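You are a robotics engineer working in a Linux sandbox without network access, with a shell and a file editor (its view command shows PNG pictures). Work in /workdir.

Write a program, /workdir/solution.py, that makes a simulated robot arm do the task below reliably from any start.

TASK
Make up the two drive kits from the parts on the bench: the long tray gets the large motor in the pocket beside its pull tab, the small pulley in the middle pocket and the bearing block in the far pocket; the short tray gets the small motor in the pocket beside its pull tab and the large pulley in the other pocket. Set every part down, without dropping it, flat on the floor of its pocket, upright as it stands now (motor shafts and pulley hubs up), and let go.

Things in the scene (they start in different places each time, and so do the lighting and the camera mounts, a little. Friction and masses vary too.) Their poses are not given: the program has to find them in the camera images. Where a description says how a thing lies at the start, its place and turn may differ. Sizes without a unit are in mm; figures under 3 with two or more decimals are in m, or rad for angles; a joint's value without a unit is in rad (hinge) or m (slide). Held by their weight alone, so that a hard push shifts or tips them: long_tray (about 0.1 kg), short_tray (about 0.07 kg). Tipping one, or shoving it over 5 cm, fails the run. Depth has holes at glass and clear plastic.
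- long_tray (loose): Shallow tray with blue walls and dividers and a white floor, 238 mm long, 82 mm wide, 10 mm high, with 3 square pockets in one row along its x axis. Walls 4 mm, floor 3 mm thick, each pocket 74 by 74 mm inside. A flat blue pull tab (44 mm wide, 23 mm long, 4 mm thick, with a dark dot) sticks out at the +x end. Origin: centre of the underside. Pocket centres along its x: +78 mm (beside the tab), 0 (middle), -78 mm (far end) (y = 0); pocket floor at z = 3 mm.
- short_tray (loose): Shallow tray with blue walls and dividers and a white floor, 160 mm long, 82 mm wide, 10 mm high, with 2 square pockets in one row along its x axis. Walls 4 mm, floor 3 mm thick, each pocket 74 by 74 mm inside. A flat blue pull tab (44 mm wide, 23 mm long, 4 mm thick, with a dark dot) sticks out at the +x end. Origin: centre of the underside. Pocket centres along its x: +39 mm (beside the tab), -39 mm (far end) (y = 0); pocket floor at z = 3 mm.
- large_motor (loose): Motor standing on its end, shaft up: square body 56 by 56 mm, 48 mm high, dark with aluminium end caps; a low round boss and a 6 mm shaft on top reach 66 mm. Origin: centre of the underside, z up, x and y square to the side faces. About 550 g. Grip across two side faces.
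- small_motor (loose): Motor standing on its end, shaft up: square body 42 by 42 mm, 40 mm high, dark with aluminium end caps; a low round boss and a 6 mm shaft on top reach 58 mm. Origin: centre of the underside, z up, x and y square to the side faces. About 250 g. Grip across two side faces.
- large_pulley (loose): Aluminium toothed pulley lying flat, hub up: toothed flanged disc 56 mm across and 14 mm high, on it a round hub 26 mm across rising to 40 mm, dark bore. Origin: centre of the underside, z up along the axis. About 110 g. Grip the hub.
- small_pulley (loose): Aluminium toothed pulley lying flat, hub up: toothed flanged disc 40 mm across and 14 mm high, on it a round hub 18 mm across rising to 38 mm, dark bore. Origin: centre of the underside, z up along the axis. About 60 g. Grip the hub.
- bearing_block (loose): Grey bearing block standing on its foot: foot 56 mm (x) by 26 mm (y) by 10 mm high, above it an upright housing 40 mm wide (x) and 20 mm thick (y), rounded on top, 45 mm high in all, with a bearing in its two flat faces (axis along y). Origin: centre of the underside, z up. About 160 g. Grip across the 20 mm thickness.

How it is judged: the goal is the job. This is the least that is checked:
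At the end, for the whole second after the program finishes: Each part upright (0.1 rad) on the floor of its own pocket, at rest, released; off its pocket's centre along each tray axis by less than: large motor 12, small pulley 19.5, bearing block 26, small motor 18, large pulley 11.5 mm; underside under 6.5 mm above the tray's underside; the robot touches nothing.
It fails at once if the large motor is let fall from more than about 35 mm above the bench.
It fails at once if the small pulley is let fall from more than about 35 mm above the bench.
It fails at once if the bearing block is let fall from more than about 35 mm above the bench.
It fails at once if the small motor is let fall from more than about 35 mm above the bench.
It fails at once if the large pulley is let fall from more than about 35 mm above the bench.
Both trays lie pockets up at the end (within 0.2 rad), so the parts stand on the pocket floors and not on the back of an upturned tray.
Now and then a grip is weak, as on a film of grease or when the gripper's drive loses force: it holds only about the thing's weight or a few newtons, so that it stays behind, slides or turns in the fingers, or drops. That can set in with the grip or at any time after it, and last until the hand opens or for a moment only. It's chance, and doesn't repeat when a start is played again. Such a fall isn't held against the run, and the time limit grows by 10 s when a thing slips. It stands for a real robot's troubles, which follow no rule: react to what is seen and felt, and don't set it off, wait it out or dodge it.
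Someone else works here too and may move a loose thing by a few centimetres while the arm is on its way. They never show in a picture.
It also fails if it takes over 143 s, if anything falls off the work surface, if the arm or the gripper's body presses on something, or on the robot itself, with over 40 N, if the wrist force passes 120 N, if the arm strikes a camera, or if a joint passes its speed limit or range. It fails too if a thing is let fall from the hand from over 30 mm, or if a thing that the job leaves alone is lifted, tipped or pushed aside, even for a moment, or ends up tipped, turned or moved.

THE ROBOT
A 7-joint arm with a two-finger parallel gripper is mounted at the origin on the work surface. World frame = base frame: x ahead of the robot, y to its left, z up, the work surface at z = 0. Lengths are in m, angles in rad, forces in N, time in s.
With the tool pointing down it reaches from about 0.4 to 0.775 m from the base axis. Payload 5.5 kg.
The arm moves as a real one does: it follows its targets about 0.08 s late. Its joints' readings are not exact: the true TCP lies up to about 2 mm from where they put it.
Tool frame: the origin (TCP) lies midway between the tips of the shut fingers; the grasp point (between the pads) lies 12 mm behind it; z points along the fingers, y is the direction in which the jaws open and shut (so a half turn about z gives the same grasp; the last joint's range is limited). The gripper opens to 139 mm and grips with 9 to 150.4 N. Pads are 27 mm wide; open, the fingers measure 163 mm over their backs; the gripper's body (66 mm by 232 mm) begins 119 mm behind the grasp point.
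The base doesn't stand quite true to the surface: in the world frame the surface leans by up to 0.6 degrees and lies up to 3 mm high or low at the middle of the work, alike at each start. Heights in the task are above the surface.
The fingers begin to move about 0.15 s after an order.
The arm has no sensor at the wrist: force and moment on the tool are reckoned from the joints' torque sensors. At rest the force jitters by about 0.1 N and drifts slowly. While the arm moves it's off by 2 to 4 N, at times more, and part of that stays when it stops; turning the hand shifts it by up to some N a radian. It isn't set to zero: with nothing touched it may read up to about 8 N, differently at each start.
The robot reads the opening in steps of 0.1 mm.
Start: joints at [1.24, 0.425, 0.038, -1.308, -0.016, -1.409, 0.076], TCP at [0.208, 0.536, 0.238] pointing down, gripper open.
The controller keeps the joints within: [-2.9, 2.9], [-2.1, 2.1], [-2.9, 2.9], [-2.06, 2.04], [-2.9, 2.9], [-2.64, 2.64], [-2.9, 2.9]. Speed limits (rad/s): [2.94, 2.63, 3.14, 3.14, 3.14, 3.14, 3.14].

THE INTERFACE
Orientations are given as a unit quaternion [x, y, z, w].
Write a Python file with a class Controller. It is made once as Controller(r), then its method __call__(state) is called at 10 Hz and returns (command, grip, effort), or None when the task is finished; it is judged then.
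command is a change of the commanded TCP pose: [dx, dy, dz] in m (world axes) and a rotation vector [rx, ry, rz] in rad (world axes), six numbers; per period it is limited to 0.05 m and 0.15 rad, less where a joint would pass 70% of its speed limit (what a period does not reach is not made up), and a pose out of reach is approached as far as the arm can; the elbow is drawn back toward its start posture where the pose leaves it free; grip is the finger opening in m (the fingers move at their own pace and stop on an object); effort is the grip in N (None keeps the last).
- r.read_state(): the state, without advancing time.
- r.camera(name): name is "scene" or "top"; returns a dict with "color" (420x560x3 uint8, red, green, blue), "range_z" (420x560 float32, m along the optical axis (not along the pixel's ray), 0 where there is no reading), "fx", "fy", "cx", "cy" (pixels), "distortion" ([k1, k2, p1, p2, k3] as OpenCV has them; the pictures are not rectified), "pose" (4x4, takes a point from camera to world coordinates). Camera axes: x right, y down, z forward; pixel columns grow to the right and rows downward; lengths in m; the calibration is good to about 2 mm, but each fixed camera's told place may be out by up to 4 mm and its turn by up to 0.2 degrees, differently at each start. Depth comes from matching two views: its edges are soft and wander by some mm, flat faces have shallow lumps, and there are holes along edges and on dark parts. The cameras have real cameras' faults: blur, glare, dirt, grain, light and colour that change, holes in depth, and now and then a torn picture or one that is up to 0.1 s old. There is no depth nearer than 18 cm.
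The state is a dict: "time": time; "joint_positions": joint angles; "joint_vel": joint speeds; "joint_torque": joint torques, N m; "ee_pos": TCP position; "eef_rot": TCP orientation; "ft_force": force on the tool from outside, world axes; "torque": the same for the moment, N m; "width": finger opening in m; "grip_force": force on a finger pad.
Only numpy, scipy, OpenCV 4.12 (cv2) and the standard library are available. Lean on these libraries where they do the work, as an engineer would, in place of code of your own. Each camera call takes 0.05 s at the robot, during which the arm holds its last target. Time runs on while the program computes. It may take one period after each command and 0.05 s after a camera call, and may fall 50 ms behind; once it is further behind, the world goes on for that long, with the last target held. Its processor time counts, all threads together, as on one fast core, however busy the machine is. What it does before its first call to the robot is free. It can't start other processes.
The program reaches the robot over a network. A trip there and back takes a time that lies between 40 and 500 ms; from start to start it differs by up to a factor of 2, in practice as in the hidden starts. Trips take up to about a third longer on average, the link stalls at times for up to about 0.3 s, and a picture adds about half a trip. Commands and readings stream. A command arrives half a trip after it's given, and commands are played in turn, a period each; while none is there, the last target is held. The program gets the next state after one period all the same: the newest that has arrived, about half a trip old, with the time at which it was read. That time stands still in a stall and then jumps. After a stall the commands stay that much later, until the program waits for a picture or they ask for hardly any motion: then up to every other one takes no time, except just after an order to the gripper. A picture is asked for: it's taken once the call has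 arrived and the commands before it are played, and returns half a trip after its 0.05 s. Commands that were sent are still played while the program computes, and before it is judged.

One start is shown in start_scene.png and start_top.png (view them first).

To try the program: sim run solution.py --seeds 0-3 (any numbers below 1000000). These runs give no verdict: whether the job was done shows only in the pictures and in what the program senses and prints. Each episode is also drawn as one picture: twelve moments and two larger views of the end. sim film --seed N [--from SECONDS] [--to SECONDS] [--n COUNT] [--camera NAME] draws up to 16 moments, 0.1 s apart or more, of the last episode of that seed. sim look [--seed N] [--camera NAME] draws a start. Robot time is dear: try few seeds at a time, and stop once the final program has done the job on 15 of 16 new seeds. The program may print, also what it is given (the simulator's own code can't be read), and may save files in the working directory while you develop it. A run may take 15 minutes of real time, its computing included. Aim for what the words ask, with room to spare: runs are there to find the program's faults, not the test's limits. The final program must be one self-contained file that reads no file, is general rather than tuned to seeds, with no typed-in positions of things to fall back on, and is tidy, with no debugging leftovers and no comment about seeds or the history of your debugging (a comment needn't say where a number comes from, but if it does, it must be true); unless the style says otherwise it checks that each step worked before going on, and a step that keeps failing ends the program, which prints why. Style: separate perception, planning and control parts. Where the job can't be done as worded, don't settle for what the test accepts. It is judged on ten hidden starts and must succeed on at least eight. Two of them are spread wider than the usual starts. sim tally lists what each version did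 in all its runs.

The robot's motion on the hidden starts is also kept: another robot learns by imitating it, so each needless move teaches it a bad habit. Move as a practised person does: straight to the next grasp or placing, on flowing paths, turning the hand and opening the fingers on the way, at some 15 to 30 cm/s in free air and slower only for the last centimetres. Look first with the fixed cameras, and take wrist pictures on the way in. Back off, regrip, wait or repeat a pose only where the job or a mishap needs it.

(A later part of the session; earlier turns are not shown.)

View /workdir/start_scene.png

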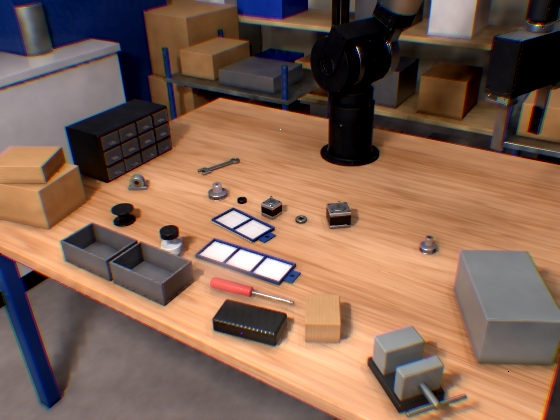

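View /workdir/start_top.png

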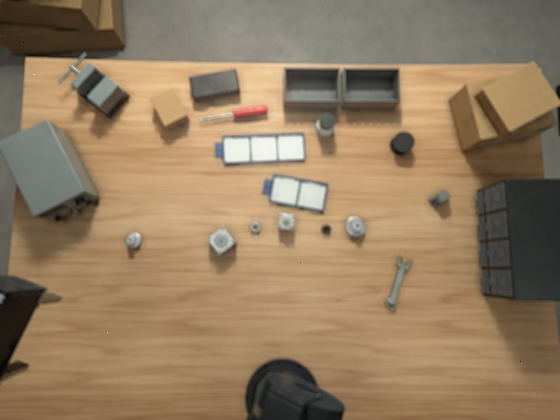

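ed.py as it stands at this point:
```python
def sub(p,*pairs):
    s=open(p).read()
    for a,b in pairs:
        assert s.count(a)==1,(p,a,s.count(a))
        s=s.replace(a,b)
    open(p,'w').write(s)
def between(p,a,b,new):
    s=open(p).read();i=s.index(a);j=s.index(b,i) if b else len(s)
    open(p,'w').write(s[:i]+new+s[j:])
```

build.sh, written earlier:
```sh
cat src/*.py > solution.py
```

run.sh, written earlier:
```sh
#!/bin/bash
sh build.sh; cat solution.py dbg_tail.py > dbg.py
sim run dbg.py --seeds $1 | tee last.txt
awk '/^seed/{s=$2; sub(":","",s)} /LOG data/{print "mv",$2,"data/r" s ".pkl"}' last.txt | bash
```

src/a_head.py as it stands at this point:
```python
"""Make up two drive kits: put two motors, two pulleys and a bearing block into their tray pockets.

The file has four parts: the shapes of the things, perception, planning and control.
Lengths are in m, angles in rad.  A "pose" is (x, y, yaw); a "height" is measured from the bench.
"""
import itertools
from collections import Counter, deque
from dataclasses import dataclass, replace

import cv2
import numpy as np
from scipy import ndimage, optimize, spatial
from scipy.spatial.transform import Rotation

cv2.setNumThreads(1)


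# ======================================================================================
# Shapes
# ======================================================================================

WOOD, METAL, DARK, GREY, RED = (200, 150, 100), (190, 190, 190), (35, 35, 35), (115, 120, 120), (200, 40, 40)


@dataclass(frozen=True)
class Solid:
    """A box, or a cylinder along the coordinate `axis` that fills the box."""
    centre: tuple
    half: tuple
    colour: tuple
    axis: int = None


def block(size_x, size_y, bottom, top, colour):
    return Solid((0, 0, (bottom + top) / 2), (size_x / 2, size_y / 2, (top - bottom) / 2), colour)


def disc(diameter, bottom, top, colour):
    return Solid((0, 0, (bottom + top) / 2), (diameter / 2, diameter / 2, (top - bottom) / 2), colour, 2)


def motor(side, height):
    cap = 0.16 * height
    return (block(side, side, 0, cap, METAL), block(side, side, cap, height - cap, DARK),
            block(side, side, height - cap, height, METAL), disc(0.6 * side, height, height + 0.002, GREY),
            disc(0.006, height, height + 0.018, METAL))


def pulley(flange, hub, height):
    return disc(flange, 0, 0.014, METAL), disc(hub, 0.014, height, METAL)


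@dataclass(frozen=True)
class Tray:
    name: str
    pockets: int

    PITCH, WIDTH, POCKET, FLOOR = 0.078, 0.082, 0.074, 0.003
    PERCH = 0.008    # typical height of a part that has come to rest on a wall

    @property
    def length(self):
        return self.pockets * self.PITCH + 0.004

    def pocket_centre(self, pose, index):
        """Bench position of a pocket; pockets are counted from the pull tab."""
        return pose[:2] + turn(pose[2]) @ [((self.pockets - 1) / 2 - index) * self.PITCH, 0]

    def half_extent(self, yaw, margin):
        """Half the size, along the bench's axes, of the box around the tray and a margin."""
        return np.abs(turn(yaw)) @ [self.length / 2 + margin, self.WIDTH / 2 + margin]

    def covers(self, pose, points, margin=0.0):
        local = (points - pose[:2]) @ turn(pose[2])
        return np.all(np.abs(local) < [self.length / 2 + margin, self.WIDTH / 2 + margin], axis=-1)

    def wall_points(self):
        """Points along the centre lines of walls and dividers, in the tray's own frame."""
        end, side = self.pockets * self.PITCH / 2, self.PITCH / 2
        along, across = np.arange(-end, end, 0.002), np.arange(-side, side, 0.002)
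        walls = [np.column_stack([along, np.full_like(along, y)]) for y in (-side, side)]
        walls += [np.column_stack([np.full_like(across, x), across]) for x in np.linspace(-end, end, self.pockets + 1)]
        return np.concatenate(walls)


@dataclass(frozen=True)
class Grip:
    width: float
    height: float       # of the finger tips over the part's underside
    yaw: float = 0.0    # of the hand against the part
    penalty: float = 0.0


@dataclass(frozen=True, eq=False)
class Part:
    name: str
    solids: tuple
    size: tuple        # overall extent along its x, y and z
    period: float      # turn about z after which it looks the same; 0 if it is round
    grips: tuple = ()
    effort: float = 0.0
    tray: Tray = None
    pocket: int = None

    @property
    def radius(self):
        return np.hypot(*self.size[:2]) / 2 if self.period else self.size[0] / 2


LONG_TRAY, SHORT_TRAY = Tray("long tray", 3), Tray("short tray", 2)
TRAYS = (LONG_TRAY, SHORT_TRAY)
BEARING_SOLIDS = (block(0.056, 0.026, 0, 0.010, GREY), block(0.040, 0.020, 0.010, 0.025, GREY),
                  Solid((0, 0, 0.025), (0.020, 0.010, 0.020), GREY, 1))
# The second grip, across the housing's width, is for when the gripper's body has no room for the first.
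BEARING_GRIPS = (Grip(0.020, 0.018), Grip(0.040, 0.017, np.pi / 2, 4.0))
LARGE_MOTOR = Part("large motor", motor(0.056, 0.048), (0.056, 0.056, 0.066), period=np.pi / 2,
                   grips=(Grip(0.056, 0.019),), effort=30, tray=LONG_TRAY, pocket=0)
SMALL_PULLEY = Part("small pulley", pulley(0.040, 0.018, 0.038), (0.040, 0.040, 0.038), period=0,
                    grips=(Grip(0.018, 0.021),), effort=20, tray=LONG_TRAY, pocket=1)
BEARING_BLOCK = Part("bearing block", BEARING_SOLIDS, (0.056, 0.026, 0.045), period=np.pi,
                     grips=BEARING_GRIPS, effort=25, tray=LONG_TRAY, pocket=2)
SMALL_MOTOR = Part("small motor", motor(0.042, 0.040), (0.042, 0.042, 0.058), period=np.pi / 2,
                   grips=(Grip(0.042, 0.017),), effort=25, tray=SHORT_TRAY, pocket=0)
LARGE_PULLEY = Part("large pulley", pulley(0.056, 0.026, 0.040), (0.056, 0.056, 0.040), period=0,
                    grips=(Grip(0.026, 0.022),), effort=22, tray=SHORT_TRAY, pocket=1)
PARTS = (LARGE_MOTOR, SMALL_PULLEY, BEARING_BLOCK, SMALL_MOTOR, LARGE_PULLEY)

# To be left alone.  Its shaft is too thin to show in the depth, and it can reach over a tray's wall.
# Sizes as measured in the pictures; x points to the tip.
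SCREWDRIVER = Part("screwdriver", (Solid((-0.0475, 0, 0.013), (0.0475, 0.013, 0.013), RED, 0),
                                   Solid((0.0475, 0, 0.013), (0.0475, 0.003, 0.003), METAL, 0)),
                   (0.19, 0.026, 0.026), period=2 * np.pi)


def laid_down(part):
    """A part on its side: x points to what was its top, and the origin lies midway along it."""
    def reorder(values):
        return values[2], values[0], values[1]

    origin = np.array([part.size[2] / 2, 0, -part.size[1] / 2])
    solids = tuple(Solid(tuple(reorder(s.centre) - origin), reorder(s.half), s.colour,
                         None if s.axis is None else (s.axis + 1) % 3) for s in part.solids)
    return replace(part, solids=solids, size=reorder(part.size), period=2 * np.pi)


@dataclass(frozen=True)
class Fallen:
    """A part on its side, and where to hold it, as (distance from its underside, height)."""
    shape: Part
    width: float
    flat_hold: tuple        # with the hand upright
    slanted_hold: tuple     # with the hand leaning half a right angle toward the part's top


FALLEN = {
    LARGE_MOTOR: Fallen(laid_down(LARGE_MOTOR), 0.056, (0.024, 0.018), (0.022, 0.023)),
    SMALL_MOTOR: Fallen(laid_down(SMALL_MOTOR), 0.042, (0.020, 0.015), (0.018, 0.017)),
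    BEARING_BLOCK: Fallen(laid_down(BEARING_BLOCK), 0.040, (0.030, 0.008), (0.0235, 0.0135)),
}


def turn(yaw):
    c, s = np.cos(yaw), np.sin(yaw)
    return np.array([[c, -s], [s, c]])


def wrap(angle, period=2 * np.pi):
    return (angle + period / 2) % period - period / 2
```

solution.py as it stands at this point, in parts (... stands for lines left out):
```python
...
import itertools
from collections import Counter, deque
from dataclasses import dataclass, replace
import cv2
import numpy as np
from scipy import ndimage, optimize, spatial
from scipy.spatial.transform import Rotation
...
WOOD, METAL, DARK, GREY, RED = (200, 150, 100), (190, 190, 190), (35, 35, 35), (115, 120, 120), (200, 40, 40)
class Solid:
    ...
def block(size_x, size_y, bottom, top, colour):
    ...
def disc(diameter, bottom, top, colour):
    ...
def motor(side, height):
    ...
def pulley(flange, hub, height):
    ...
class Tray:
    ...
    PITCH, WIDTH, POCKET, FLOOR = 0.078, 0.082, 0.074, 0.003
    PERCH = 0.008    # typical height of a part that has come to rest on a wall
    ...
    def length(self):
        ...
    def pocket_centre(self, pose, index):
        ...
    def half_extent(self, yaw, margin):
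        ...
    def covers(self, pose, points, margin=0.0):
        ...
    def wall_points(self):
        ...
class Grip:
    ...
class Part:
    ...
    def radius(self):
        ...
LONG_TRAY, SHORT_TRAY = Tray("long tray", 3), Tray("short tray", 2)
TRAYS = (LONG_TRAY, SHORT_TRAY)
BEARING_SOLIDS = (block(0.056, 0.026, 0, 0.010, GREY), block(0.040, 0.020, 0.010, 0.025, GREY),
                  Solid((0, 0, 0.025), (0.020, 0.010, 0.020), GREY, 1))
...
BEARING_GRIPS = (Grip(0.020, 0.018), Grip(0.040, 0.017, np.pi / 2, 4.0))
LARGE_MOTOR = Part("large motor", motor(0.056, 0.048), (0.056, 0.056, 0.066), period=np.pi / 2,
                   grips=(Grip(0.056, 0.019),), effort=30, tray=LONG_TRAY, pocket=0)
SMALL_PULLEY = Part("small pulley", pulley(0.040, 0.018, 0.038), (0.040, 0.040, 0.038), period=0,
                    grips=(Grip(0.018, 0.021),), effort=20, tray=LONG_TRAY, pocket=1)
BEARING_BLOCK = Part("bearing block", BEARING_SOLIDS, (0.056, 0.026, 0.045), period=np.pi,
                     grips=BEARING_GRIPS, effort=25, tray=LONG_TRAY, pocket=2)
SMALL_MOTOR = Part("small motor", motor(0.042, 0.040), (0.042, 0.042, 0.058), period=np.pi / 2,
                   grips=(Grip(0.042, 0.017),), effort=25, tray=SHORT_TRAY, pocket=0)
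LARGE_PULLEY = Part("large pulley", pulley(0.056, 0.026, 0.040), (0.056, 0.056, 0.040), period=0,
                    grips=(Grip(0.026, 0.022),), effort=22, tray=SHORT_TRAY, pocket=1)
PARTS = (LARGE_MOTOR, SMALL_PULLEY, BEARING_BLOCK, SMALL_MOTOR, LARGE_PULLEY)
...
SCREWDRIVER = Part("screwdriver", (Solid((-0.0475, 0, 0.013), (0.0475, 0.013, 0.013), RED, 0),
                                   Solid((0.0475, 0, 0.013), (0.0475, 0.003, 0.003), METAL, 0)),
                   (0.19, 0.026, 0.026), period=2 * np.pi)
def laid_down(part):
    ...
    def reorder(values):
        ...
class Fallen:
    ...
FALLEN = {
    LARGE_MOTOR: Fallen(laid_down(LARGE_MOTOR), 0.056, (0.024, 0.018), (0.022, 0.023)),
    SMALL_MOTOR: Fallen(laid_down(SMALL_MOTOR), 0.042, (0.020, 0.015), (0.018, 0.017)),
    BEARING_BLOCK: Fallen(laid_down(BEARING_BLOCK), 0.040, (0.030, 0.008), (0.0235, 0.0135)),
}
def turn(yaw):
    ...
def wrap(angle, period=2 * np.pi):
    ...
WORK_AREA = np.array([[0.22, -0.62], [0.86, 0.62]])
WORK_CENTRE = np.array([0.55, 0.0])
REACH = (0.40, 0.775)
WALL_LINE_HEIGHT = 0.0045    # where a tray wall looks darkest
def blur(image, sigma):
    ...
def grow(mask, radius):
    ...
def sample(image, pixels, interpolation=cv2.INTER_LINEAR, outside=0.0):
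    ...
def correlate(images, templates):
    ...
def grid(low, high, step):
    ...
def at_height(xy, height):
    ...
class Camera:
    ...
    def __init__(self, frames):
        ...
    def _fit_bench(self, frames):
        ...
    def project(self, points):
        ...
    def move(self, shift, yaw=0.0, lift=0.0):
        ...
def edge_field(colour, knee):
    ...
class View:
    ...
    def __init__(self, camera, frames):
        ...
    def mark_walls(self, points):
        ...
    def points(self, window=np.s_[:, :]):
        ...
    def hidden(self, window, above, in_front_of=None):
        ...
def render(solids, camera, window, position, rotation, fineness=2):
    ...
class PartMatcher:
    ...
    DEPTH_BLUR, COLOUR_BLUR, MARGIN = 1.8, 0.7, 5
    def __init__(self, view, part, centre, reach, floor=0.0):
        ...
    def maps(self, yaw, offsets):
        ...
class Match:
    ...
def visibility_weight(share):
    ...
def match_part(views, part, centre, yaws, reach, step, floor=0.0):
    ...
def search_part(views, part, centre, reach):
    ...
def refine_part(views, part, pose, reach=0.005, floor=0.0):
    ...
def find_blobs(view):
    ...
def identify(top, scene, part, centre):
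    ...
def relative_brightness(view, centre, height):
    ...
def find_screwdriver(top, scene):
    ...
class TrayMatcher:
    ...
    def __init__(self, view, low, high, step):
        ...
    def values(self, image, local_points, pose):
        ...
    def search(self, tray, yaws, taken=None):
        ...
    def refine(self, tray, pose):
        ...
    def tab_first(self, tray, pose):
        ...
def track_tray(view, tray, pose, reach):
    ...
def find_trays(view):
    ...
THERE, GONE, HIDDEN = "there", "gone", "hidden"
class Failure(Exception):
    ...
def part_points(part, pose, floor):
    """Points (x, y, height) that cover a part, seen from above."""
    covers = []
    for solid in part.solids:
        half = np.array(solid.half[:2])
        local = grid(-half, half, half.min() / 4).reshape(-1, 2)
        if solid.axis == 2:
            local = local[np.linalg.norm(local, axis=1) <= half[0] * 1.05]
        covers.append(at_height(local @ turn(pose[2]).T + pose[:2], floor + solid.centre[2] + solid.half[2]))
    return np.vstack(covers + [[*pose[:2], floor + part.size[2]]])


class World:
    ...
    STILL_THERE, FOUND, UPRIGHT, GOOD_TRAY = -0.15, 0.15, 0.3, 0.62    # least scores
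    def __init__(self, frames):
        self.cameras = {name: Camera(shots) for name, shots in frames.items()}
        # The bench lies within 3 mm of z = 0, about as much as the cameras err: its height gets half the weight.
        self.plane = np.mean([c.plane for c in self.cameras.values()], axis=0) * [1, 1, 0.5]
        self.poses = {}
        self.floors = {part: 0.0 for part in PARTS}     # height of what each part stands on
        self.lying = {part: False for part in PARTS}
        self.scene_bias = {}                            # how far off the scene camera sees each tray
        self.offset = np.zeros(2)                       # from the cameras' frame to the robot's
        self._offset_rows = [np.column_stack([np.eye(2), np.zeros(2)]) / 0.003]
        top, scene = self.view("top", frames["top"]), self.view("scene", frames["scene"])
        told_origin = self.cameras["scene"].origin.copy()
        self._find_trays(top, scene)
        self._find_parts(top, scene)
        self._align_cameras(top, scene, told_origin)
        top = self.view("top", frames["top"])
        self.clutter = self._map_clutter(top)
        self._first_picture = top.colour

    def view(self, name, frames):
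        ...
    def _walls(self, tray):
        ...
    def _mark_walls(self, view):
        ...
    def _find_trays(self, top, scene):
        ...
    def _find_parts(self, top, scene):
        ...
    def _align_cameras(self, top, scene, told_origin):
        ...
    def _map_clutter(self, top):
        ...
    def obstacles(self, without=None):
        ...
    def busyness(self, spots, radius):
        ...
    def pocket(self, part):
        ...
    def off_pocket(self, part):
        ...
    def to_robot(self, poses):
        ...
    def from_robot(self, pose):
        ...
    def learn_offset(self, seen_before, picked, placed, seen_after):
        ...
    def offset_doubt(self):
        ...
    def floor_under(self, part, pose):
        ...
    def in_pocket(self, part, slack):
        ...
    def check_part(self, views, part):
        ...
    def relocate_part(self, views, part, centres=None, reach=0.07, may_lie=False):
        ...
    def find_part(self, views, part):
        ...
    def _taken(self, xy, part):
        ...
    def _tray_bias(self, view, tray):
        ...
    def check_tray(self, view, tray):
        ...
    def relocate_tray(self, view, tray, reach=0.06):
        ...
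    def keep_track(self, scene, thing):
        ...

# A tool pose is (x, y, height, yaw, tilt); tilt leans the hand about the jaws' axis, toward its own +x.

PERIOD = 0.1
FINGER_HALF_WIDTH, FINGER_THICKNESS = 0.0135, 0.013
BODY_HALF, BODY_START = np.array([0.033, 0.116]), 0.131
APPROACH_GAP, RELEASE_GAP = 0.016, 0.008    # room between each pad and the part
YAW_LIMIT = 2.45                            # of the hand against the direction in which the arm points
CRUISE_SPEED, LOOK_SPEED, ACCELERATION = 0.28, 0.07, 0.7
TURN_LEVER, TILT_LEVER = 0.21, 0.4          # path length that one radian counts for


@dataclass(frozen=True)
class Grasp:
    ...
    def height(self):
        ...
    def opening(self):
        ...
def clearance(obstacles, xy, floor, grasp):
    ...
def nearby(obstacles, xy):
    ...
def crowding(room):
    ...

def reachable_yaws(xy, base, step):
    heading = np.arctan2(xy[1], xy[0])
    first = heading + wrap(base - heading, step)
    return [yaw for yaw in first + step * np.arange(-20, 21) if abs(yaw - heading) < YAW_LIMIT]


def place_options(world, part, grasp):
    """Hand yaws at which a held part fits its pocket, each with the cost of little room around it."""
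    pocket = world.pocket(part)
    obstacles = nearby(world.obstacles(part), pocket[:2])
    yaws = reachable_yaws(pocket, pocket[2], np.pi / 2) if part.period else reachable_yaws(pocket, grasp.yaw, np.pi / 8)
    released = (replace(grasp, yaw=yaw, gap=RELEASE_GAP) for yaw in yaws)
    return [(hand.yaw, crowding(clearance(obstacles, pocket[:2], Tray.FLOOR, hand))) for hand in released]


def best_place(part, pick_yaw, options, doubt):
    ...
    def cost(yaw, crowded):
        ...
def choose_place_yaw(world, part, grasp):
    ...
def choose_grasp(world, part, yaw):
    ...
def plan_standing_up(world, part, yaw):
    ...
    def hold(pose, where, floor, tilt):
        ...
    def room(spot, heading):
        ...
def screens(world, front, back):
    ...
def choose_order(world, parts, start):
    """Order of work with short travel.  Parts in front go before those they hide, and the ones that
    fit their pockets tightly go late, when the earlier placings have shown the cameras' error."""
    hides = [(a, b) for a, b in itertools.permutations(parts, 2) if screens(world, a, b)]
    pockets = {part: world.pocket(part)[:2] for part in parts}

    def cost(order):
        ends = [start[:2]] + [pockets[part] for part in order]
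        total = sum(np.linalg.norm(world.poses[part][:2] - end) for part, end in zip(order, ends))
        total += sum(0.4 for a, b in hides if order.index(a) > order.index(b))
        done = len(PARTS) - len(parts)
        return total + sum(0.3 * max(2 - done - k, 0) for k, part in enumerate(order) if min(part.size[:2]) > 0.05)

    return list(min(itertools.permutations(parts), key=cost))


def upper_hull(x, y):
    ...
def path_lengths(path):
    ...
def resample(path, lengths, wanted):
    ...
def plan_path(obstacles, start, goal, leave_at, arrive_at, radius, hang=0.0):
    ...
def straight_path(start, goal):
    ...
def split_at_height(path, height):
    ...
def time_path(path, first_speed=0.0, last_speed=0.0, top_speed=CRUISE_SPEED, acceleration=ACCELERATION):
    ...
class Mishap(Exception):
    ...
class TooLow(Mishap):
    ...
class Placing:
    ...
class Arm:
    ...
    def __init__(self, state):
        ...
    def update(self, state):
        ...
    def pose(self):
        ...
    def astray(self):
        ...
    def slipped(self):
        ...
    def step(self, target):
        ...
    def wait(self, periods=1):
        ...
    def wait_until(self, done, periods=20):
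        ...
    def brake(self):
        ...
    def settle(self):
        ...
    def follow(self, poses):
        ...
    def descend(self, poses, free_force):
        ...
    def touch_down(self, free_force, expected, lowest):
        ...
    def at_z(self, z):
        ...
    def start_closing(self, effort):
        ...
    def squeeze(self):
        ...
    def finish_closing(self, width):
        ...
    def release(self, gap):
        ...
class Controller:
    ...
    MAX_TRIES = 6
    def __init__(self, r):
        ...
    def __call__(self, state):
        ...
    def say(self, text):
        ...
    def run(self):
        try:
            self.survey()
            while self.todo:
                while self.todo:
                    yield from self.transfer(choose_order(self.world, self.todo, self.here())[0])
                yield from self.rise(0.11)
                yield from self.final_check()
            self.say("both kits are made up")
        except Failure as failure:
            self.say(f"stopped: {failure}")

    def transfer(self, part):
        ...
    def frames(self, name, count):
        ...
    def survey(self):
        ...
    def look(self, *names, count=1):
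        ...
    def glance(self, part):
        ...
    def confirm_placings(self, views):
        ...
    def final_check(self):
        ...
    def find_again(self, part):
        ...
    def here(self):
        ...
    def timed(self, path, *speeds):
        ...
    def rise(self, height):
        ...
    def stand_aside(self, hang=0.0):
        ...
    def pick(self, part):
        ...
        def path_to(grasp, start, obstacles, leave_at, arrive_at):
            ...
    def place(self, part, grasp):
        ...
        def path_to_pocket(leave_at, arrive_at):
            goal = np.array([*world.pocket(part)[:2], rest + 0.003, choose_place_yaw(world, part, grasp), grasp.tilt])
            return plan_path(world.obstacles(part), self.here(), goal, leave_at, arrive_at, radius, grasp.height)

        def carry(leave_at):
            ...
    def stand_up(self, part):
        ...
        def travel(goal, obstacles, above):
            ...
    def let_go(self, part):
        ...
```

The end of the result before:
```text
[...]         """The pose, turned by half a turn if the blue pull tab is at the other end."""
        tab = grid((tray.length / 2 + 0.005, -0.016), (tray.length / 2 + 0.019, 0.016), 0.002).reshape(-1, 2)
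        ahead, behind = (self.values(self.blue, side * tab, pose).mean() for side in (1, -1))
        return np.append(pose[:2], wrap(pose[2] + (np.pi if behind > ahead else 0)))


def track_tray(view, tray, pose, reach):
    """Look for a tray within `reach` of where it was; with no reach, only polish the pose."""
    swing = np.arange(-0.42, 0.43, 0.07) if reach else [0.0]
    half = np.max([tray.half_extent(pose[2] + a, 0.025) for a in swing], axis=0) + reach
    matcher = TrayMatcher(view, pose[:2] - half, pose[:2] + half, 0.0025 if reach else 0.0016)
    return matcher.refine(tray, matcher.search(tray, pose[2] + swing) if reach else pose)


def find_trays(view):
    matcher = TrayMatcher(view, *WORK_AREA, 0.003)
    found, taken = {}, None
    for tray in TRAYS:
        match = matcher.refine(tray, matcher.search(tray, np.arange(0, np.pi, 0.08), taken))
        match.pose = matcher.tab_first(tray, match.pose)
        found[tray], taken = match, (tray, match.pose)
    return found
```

```bash
cd /workdir && cat t12.py t10.py lib0.py run.sh ends.py; cat dbg_tail.py; ls pics | head -30; sim tally | tail -20
```

```text
from lib0 import load
from solution import *
import time,solution
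np.set_printoptions(precision=1,suppress=True,linewidth=200)
A={'top':[],'scene':[]};D=[]
for s in list(range(16))+list(range(200,232)):
    d=load(s);w=World({'top':d['top'],'scene':d['scene'][:2]});top=w.view('top',d['top']);sc=w.view('scene',d['scene'][:2])
    t0=time.process_time();p=find_screwdriver(top,sc);t=time.process_time()-t0
    if p is None: print(s,None);continue
    D.append((top,sc,p))
    q=p.copy();q[2]+=np.pi;q[:2]-=turn(p[2])[:,0]*.095
    print(s,p*[1e3,1e3,57],'%.2f flip %.2f t %.2f'%(match_part([top,sc],SCREWDRIVER,p,[p[2]],.004,.001).score,match_part([top,sc],SCREWDRIVER,q,[q[2]],.008,.001).score,t))
    g=grid((-.03,-.12),(.03,.12),.00025)[...,::-1]@turn(p[2]).T+p[:2]
    for n,v in(('top',top),('scene',sc)):
        im=sample(v.colour,v.camera.project(at_height(g,.013)),cv2.INTER_CUBIC);A[n].append(im*170/np.percentile(im,80))
ims=[np.mean(A[n],0).clip(0,255).astype('u1')[:,:,::-1].copy() for n in A]
for im in ims:
    for x in(-.095,0,.095): cv2.line(im,(int((x+.12)*4000),0),(int((x+.12)*4000),60),(255,0,0))
    for y in(-.013,.013): cv2.line(im,(0,int((y+.03)*4000)),(90,int((y+.03)*4000)),(255,0,0))
    cv2.line(im,(900,120),(960,120),(255,0,0))
cv2.imwrite('pics/t.png',np.vstack(ims))
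from lib0 import load
from solution import *
import time,sys,pickle
np.set_printoptions(precision=1,suppress=True,linewidth=200)
ims=[];SP=[]
for s in range(200,232):
    d=load(s)
    try: w=World({'top':d['top'],'scene':d['scene'][:2]})
    except Failure as e: print(s,'FAIL',e);continue
    sc=w.view('scene',d['scene'][2:]);top=w.view('top',d['top'])
    B=find_blobs(top);S=np.array([[identify(top,sc,p,c).score for c in B] for p in PARTS]);i,j=optimize.linear_sum_assignment(-S);tot=S[i,j].sum();mg=9
    for a,b in zip(i,j):
        T=S.copy();T[a,b]=-9;k,l=optimize.linear_sum_assignment(-T);mg=min(mg,tot-T[k,l].sum())
    print(s,'minscore %.2f margin %.2f'%(S[i,j].min(),mg),[w.check_tray(sc,t) for t in TRAYS],np.abs(list(w.scene_bias.values())).max().round(4),'maxr %.3f'%max(np.linalg.norm(w.pocket(p)[:2]) for p in PARTS),[p.name[::6] for p in choose_order(w,list(PARTS),np.array([.2,.53]))])
    for p in PARTS:
        v,m=w.check_part([sc],p);g=choose_grasp(w,p,1.2);room=clearance(w.obstacles(p),w.poses[p][:2],0,g);y=choose_place_yaw(w,p,g)
        r2=clearance(w.obstacles(p),w.pocket(p)[:2],.003,replace(g,yaw=y,gap=.008))
        if v!=THERE or m.score<.2 or min(room,r2)<.012 or g.tilt or g.grip.penalty or np.linalg.norm((m.pose-w.poses[p])[:2])>.0045:print('    %14s'%p.name,w.poses[p]*[1e3,1e3,57.3],v,(m.pose-w.poses[p])*[1e3,1e3,57.3],'%.2f %.2f %.2f'%(m.score,m.seen,m.misfit),'tilt',g.tilt,'pen',g.grip.penalty,'room %.3f %.3f'%(room,r2))
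    im=np.ascontiguousarray((top.colour*200/np.percentile(top.colour,90)).clip(0,255)[:,:,::-1].astype('u1'))
    for p,n in zip(PARTS,('LM','sp','B','sm','LP')):
        q=top.camera.project(at_height(w.poses[p][:2],.03)).astype(int);cv2.putText(im,n,(q[0]-10,q[1]+25),0,.45,(0,0,255),1)
    for p,n in((LARGE_MOTOR,'LM'),(SMALL_MOTOR,'sm')):
        q=top.camera.project(at_height(w.pocket(p)[:2],.0)).astype(int);cv2.circle(im,tuple(map(int,q)),3,(0,160,0),-1)
    ims.append(im[90:320,60:510])
for k in(0,1): cv2.imwrite(f'pics/m{k}.png',np.vstack([np.hstack(ims[i:i+4]) for i in range(k*16,k*16+16,4)]))
import pickle,cv2,numpy as np
def load(s): return pickle.load(open(f'data/s{s}.pkl','rb'))
def cloud(f):
    K=np.array([[f['fx'],0,f['cx']],[0,f['fy'],f['cy']],[0,0,1]])
    u,v=np.meshgrid(np.arange(560),np.arange(420))
    n=cv2.undistortPoints(np.stack([u,v],-1).reshape(-1,1,2).astype(float),K,f['distortion']).reshape(420,560,2)
    z=f['range_z'];P=np.dstack([n[...,0]*z,n[...,1]*z,z])
    return P@f['pose'][:3,:3].T+f['pose'][:3,3], z>0
def hcol(h,ok,lo=-.01,hi=.07):
    im=cv2.applyColorMap(np.clip((h-lo)/(hi-lo)*255,0,255).astype(np.uint8),cv2.COLORMAP_TURBO);im[~ok]=0;return im
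#!/bin/bash
sh build.sh; cat solution.py dbg_tail.py > dbg.py
sim run dbg.py --seeds $1 | tee last.txt
awk '/^seed/{s=$2; sub(":","",s)} /LOG data/{print "mv",$2,"data/r" s ".pkl"}' last.txt | bash
import cv2,glob,sys,os,numpy as np
ims=[]
for s in sys.argv[1:]:
    f=max(glob.glob(f'pics/film_*_{s}.png'),key=os.path.getmtime);im=cv2.imread(f)
    a=cv2.resize(im[830:1020,700:1020],None,fx=2.8,fy=2.8,interpolation=cv2.INTER_CUBIC);cv2.putText(a,s,(5,25),0,.9,(0,255,0),2);ims.append(a)
cv2.imwrite('pics/t.png',np.vstack([np.hstack(ims[i:i+2]) for i in range(0,len(ims),2)]))

import pickle as _pk, time as _tm, traceback as _tb
class _R:
    def __init__(s,r,log): s.r=r;s.log=log
    def camera(s,n):
        f=s.r.camera(n);s.log['frames'].append((len(s.log['ticks']),n,f));return f
    def read_state(s): return s.r.read_state()
_C=Controller
class Controller(_C):
    def __init__(s,r):
        np.set_printoptions(precision=3,suppress=True)
        s.log={'frames':[],'ticks':[]};super().__init__(_R(r,s.log))
    def __call__(s,st):
        t0=_tm.process_time()
        try: out=super().__call__(st)
        except Exception: print(_tb.format_exc());out=None
        s.log['ticks'].append((st,out,s.arm.target.copy(),_tm.process_time()-t0))
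        if out is None or st['time']>138:
            for n in('top','scene'): s.robot.camera(n)
            s.log['frames']=s.log['frames'][:5]+s.log['frames'][5:][-32:]
            name='data/run_%d.pkl'%int(_tm.time()*1e6);_pk.dump(s.log,open(name,'wb'));print('LOG',name);return None
        return out

_td=Arm.touch_down
def _td2(s,f,e,l):
    z=yield from _td(s,f,e,l);print('   touch %.1f %s'%((z[0]-e)*1e3,z[1]));return z
Arm.touch_down=_td2
_cp=World.check_part
def _cp2(s,v,p):
    a,m=_cp(s,v,p)
    if a==GONE or a==THERE and m.score<.2: print('   check',p.name,a,len(v),(m.pose-s.poses[p])*[1e3,1e3,57],'%.2f seen %.2f mis %.2f'%(m.score,m.seen,m.misfit))
    return a,m
World.check_part=_cp2
_lo=World.learn_offset
def _lo2(s,*a): _lo(s,*a);print('   offset',s.offset*1e3,'yaws %.0f %.0f'%(a[1][3]*57.3,a[2][3]*57.3))
World.learn_offset=_lo2
_tt=track_tray
def track_tray(v,t,p,r):
    m=_tt(v,t,p,r);d=(m.pose-p)*[1e3,1e3,57]
    if r!=.02 and (m.score<.8 or m.seen<.4 or np.abs(d).max()>2.5): print('   tray',t.name,r,d.round(1),'%.2f seen %.2f'%(m.score,m.seen))
    return m
_cg=choose_grasp
def choose_grasp(w,p,y):
    g=_cg(w,p,y);room=clearance(w.obstacles(p),w.poses[p][:2],w.floors[p],g)
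    if g.tilt or g.grip.penalty or room<.015 or g.gap<.016: print('   grasp',p.name,g,room)
    return g
d0.png
d11.png
d4.png
d9.png
film_18_0.png
film_18_1.png
film_22_2.png
film_22_3.png
film_22_4.png
film_22_5.png
film_28_10.png
film_28_11.png
film_28_6.png
film_28_7.png
film_28_8.png
film_28_9.png
film_30_12.png
film_30_13.png
film_33_12.png
film_33_13.png
film_33_14.png
film_36_12.png
film_36_13.png
film_36_14.png
film_38_12.png
film_38_14.png
film_40_15.png
film_40_16.png
film_44_100.png
film_44_101.png
versions 1-1: 4 runs
version 2, capture.py: 44 runs, on seeds 4-15,200-231; peak wrist force 0 N, highest fall 0 mm, largest shift of a thing to be left alone 0 mm
version 3, dbg.py: 2 runs, on seeds 0-1; peak wrist force 57 N, highest fall 0 mm, largest shift of a thing to be left alone 0 mm
version 4, dbg.py: 4 runs, on seeds 2-5; peak wrist force 29 N, highest fall 0 mm, largest shift of a thing to be left alone 0 mm
version 5, dbg.py: 6 runs, on seeds 6-11; peak wrist force 58 N, highest fall 3 mm, largest shift of a thing to be left alone 0 mm
version 6, dbgi.py: 2 runs, on seeds 12-13; peak wrist force 58 N, highest fall 44 mm, largest shift of a thing to be left alone 0 mm
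version 7, dbgi.py: 3 runs, on seeds 12-14; peak wrist force 122 N, highest fall 42 mm, largest shift of a thing to be left alone 0 mm
version 8, dbgi.py: 3 runs, on seeds 12-14; peak wrist force 91 N, highest fall 97 mm, largest shift of a thing to be left alone 10 mm
version 9, dbgi.py: 2 runs, on seeds 12,14; peak wrist force 52 N, highest fall 34 mm, largest shift of a thing to be left alone 0 mm
version 10, dbgi.py: 2 runs, on seeds 15-16; peak wrist force 24 N, highest fall 0 mm, largest shift of a thing to be left alone 0 mm
version 11, solution.py: 8 runs, on seeds 100-107; peak wrist force 39 N, highest fall 0 mm, largest shift of a thing to be left alone 0 mm
version 12, dbgi.py: 1 runs, on seeds 103; peak wrist force 6 N, highest fall 0 mm, largest shift of a thing to be left alone 0 mm
version 13, dbg.py: 1 runs, on seeds 213; peak wrist force 27 N, highest fall 2 mm, largest shift of a thing to be left alone 65 mm
The program as it stands hasn't run.
```

```bash
cd /workdir && python3 - <<'E'
from ed import *
sub('src/a_head.py',('''(Solid((-0.0475, 0, 0.013), (0.0475, 0.013, 0.013), RED, 0),
                                   Solid((0.0475, 0, 0.013), (0.0475, 0.003, 0.003), METAL, 0)),
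                   (0.19, 0.026, 0.026)''','''(Solid((-0.05, 0, 0.013), (0.05, 0.013, 0.013), RED, 0),
                                   Solid((0.05, 0, 0.013), (0.05, 0.003, 0.003), METAL, 0)),
                   (0.2, 0.026, 0.026)'''))
E
sh build.sh; cat > t13.py <<'E'
from lib0 import load
from solution import *
ims=[]
for s in (213,223,207):
    d=load(s);w=World({'top':d['top'],'scene':d['scene'][:2]});top=w.view('top',d['top']);sc=w.view('scene',d['scene'][:2])
    p=find_screwdriver(top,sc);tip=p[:2]+turn(p[2])[:,0]*.1
    row=[]
    for v in(top,sc):
        g=grid(tip-.08,tip+.08,.0004)
        im=sample(v.colour,v.camera.project(at_height(g,.013)),cv2.INTER_CUBIC);im=(im*190/np.percentile(im,85)).clip(0,255).astype('u1')[:,:,::-1].copy()
        px=lambda q:tuple(((q-tip+.08)/.0004)[::-1].astype(int).tolist())
        cv2.circle(im,px(tip),8,(0,255,0),1);cv2.circle(im,px(tip-turn(p[2])[:,0]*.06),8,(0,255,0),1)
        row.append(im)
    ims.append(np.vstack(row))
    for q in PARTS:
        k=w.pocket(q);l=(tip-k[:2])@turn(k[2])
        if np.abs(l).max()<.05:print(s,q.name,l*1e3,np.degrees(wrap(p[2]-k[2])))
cv2.imwrite('pics/t.png',np.hstack(ims))
E
python3 t13.py
```

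View /workdir/pics/t.png

```text
213 bearing block [ 10.48000933 -12.40717905] -14.626548350424375
223 bearing block [  6.48694649 -26.41942377] -20.40560549797299
207 large pulley [-34.04745049  -5.46620283] -1.6142957568337108
```

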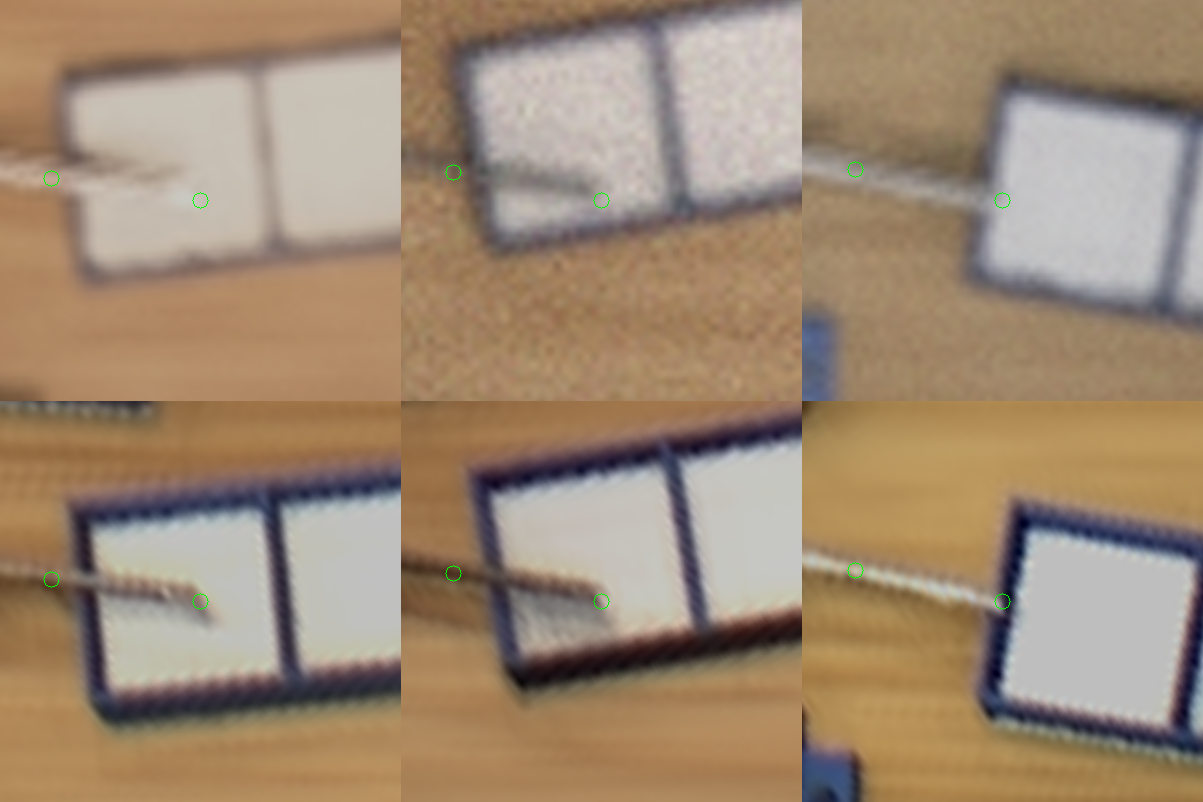

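```bash
cd /workdir && python3 - <<'E'
from ed import *
sub('src/c_world.py',
('''        local = grid(-half, half, half.min() / 4).reshape(-1, 2)
''','''        local = grid(-half, half, max(half.min() / 4, 0.003)).reshape(-1, 2)
'''),
('''        covers.append(at_height(local @ turn(pose[2]).T + pose[:2], floor + solid.centre[2] + solid.half[2]))
''','''        xy = (local + solid.centre[:2]) @ turn(pose[2]).T + pose[:2]
        covers.append(at_height(xy, floor + solid.centre[2] + solid.half[2]))
'''),
('''        top = self.view("top", frames["top"])
        self.clutter = self._map_clutter(top)
''','''        top, scene = self.view("top", frames["top"]), self.view("scene", frames["scene"])
        self.clutter = self._map_clutter(top)
        screwdriver = find_screwdriver(top, scene)
        if screwdriver is not None:
            self.clutter = np.vstack([self.clutter, part_points(SCREWDRIVER, screwdriver, 0.0)])
'''))
between('src/d_plan.py','def place_options','def choose_grasp','''def find_seat(world, part, yaw):
    """The room that a part, turned to `yaw`, can have in its pocket, and the place where it has it.

    That is the pocket's centre, unless something reaches in over the wall.
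    """
    pocket, half = world.pocket(part), np.array(part.size[:2]) / 2
    local = (world.clutter[:, :2] - pocket[:2]) @ turn(pocket[2])
    intruding = world.clutter[np.abs(local).max(axis=1) < Tray.POCKET / 2 + 0.003, :2]
    if not len(intruding):
        return AMPLE_ROOM, pocket[:2]
    play = Tray.POCKET / 2 - (np.abs(turn(yaw - pocket[2])) @ half if part.period else half)
    offsets = grid(-play, play, 0.001).reshape(-1, 2)
    seats = pocket[:2] + offsets @ turn(pocket[2]).T
    apart = np.abs((intruding - seats[:, None]) @ turn(yaw))
    gaps = np.linalg.norm(np.maximum(apart - half, 0), axis=2) if part.period else np.linalg.norm(apart, axis=2) - half[0]
    room = np.minimum(np.minimum(gaps.min(axis=1), (play - np.abs(offsets)).min(axis=1)), AMPLE_ROOM)
    best = np.argmax(room - 0.02 * np.linalg.norm(offsets, axis=1))
    return room[best], seats[best]


def pocket_room(world, part):
    return max(find_seat(world, part, world.pocket(part)[2] + quarter)[0] for quarter in (0, np.pi / 2))


def place_options(world, part, grasp):
    """Poses of the hand that set a held part into its pocket, each with the cost of little room for part and hand."""
    pocket = world.pocket(part)
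    obstacles = nearby(world.obstacles(part), pocket[:2])
    yaws = reachable_yaws(pocket, pocket[2], np.pi / 2) if part.period else reachable_yaws(pocket, grasp.yaw, np.pi / 8)
    options = []
    for yaw in yaws:
        room, xy = find_seat(world, part, yaw - grasp.grip.yaw)
        hand_room = clearance(obstacles, xy, Tray.FLOOR, replace(grasp, yaw=yaw, gap=RELEASE_GAP))
        options.append((np.append(xy, yaw), crowding(hand_room) + 30 * (1 - room / AMPLE_ROOM)))
    return options


def best_place(part, pick_yaw, options, doubt):
    """Cost and pose of the best way to set a part down: little turning, room, little effect of the cameras' error."""
    play = (Tray.POCKET - max(part.size[:2])) / 2

    def cost(yaw, crowded):
        effect = np.outer(turn(yaw)[:, 0], turn(pick_yaw)[:, 0]) - np.eye(2)
        return abs(yaw - pick_yaw) + crowded + 6 * np.trace(effect @ doubt @ effect.T) / play ** 2

    return min(((cost(pose[2], crowded), pose) for pose, crowded in options), key=lambda option: option[0])


def choose_place(world, part, grasp):
    return best_place(part, grasp.yaw, place_options(world, part, grasp), world.offset_doubt())[1]


''')
sub('src/d_plan.py',
('''YAW_LIMIT = 2.45 ''','''AMPLE_ROOM, LEAST_ROOM = 0.008, 0.0015      # around a part in its pocket
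YAW_LIMIT = 2.45 '''),
('''    pockets = {part: world.pocket(part)[:2] for part in parts}
''','''    pockets = {part: world.pocket(part)[:2] for part in parts}
    earliest = {p: 3 if pocket_room(world, p) < AMPLE_ROOM else 2 if min(p.size[:2]) > 0.05 else 0 for p in parts}
    done = len(PARTS) - len(parts)
'''),
('''        done = len(PARTS) - len(parts)
        return total + sum(0.3 * max(2 - done - k, 0) for k, part in enumerate(order) if min(part.size[:2]) > 0.05)
''','''        return total + sum(0.3 * max(earliest[part] - done - k, 0) for k, part in enumerate(order))
'''),
('''    gaps = np.linalg.norm(np.maximum(apart - half, 0), axis=2) if part.period else np.linalg.norm(apart, axis=2) - half[0]
''','''    box, rounding = (half, 0.0) if part.period else (0.0, part.radius)
    gaps = np.linalg.norm(np.maximum(apart - box, 0), axis=2) - rounding
'''))
sub('src/e_ctrl.py',
('''                    yield from self.transfer(choose_order(self.world, self.todo, self.here())[0])
''','''                    free = [part for part in self.todo if pocket_room(self.world, part) >= LEAST_ROOM]
                    if not free:
                        yield from self.rise(0.11)
                        raise Failure(f"a thing that is to be left alone lies over the {self.todo[0].name}'s pocket")
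                    yield from self.transfer(choose_order(self.world, free, self.here())[0])
'''),
('''            goal = np.array([*world.pocket(part)[:2], rest + 0.003, choose_place_yaw(world, part, grasp), grasp.tilt])
''','''            x, y, yaw = choose_place(world, part, grasp)
            goal = np.array([x, y, rest + 0.003, yaw, grasp.tilt])
'''))
E
cat ed.py; sh build.sh; awk 'length>120' solution.py; grep -n "^def choose_grasp" solution.py
cat > t14.py <<'E'
from lib0 import load
from solution import *
import time
np.set_printoptions(precision=1,suppress=True,linewidth=200)
for s in list(range(16))+list(range(200,232)):
    d=load(s);t0=time.process_time();w=World({'top':d['top'],'scene':d['scene'][:2]});t1=time.process_time()
    o=choose_order(w,list(PARTS),np.array([.2,.53]));t2=time.process_time();T=[]
    for p in PARTS:
        t=time.process_time();g=choose_grasp(w,p,1.2);y=choose_place(w,p,g);T.append(time.process_time()-t);k=w.pocket(p)
        room=clearance(w.obstacles(p),w.poses[p][:2],0,g)
        if pocket_room(w,p)<AMPLE_ROOM or np.abs(y-k)[:2].max()>1e-6 or g.tilt or g.grip.penalty or room<.008: print('   ',s,p.name,'room %.1f'%(pocket_room(w,p)*1e3),(y-k)[:2]@turn(k[2])*1e3,np.degrees(y[2]-k[2]),g.tilt,g.grip.penalty,'%.3f'%room,[q.name[::6] for q in o])
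    print(s,'%.2f %.3f %.3f'%(t1-t0,t2-t1,max(T)),end=' | ')
E
python3 t14.py
```

```text
def sub(p,*pairs):
    s=open(p).read()
    for a,b in pairs:
        assert s.count(a)==1,(p,a,s.count(a))
        s=s.replace(a,b)
    open(p,'w').write(s)
def between(p,a,b,new):
    s=open(p).read();i=s.index(a);j=s.index(b,i) if b else len(s)
    open(p,'w').write(s[:i]+new+s[j:])
994:def choose_grasp(world, part, yaw):
0 1.52 0.007 0.022 |     1 bearing block room 8.0 [0. 0.] -1.2722218725854067e-14 0.0 4.0 0.050 ['sm', 'sp', 'bgk', 'lp', 'lm']
1 1.70 0.007 0.027 | 2 1.99 0.006 0.028 |     3 bearing block room 8.0 [0. 0.] 0.0 0.3 0.0 0.044 ['sp', 'sm', 'lm', 'lp', 'bgk']
3 1.69 0.009 0.024 | 4 1.43 0.006 0.018 | 5 1.55 0.006 0.024 | 6 1.71 0.009 0.023 | 7 1.76 0.005 0.021 | 8 1.75 0.011 0.022 | 9 1.84 0.005 0.025 | 10 1.94 0.010 0.029 | 11 1.87 0.008 0.020 | 12 1.77 0.007 0.025 | 13 1.95 0.009 0.022 | 14 1.94 0.008 0.034 | 15 2.06 0.008 0.021 | 200 2.06 0.006 0.018 | 201 1.60 0.007 0.032 | 202 1.82 0.009 0.026 | 203 1.75 0.008 0.028 | 204 1.80 0.008 0.022 | 205 1.56 0.007 0.022 | 206 1.59 0.006 0.015 |     207 large pulley room 8.0 [1. 0.] -11.155428535974677 0.0 0.0 0.050 ['bgk', 'sm', 'sp', 'lp', 'lm']
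207 1.32 0.008 0.023 | 208 1.33 0.005 0.015 | 209 1.38 0.005 0.021 | 210 1.52 0.010 0.032 | 211 1.95 0.010 0.024 | 212 1.34 0.005 0.014 |     213 bearing block room 5.0 [ 3. 18.] -1.2722218725854067e-14 0.3 0.0 0.034 ['sm', 'sp', 'lm', 'lp', 'bgk']
213 1.38 0.012 0.150 | 214 1.28 0.005 0.018 | 215 1.33 0.005 0.017 | 216 1.27 0.006 0.016 | 217 1.51 0.007 0.020 | 218 1.73 0.008 0.023 | 219 1.69 0.005 0.018 | 220 1.40 0.007 0.018 | 221 1.67 0.006 0.016 | 222 1.94 0.009 0.036 |     223 bearing block room 8.0 [ 1. 11.] 0.0 0.0 0.0 0.050 ['sp', 'sm', 'lm', 'lp', 'bgk']
223 1.43 0.008 0.097 | 224 1.08 0.005 0.013 | 225 1.08 0.005 0.013 | 226 1.16 0.005 0.013 | 227 1.43 0.006 0.030 | 228 1.59 0.007 0.022 | 229 2.01 0.008 0.023 | 230 1.61 0.008 0.023 | 231 1.65 0.008 0.019 |
```

```bash
cd /workdir && ./run.sh 213,223 2>&1 | tail -90; sim tally | tail -3; python3 ends.py 213 223
```

View /workdir/pics/t.png

```text
seed 213: ran (38.36 s, 2.02 s of it while the program computed)
  peaks (forces smoothed over 0.04 s; joint_speed as a share of its limit): {'wrist_N': 27.39, 'joint_speed': 0.28}
  printed:
       tray long tray 0 [ 2.7 -0.9 -0.1] 0.98 seen 1.00
       touch 0.4 True
       offset [ 0.598 -0.136] yaws 53 86
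     12.5 s: the small motor is in its pocket, 1 mm off centre
       touch 0.3 True
       offset [ 1.965 -0.145] yaws 86 86
     18.2 s: the small pulley is in its pocket, 3 mm off centre
       touch 0.5 True
       offset [2.149 0.05 ] yaws 107 96
     23.7 s: the large motor is in its pocket, 1 mm off centre
       touch -0.6 True
       grasp bearing block Grasp(grip=Grip(width=0.02, height=0.018, yaw=0.0, penalty=0.0), yaw=np.float64(1.0495045386224722), tilt=0.3, gap=0.016) 0.034494707713684035
       offset [ 1.952 -0.169] yaws 96 96
     31.1 s: the large pulley is in its pocket, 3 mm off centre
       touch 4.2 False
     36.2 s: the bearing block is in its pocket, 19 mm off centre
     36.2 s: both kits are made up
    LOG data/run_1799218035759088.pkl
seed 223: ran (34.78 s, 1.08 s of it while the program computed)
  peaks (forces smoothed over 0.04 s; joint_speed as a share of its limit): {'wrist_N': 20.36, 'joint_speed': 0.27}; upsets: ['large_motor was moved 23 mm at 8.2 s']
  printed:
       touch 0.0 True
       check large motor gone 1 [16.    -6.     1.206] 0.63 seen 1.00 mis 0.02
      9.7 s: the large motor has moved
       offset [-0.  0.] yaws 69 69
     10.6 s: the small pulley is in its pocket, 1 mm off centre
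       touch 3.4 True
     15.4 s: the small motor is in its pocket, 1 mm off centre
       touch -0.1 True
       offset [-0.309 -0.383] yaws 68 100
     21.1 s: the large motor is in its pocket, 1 mm off centre
       touch -0.3 True
       offset [-1.507 -1.627] yaws 100 100
     27.9 s: the large pulley is in its pocket, 4 mm off centre
       touch -0.5 True
       offset [-1.792 -2.89 ] yaws 25 100
     32.7 s: the bearing block is in its pocket, 10 mm off centre
     32.7 s: both kits are made up
    LOG data/run_1799218030605729.pkl
seed 213 drawn, picture: /workdir/pics/film_84_213.png
seed 223 drawn, picture: /workdir/pics/film_84_223.png
2 run
version 13, dbg.py: 1 runs, on seeds 213; peak wrist force 27 N, highest fall 2 mm, largest shift of a thing to be left alone 65 mm
version 14, dbg.py: 2 runs, on seeds 213,223; peak wrist force 27 N, highest fall 0 mm, largest shift of a thing to be left alone 0 mm
The program as it stands hasn't run.
```

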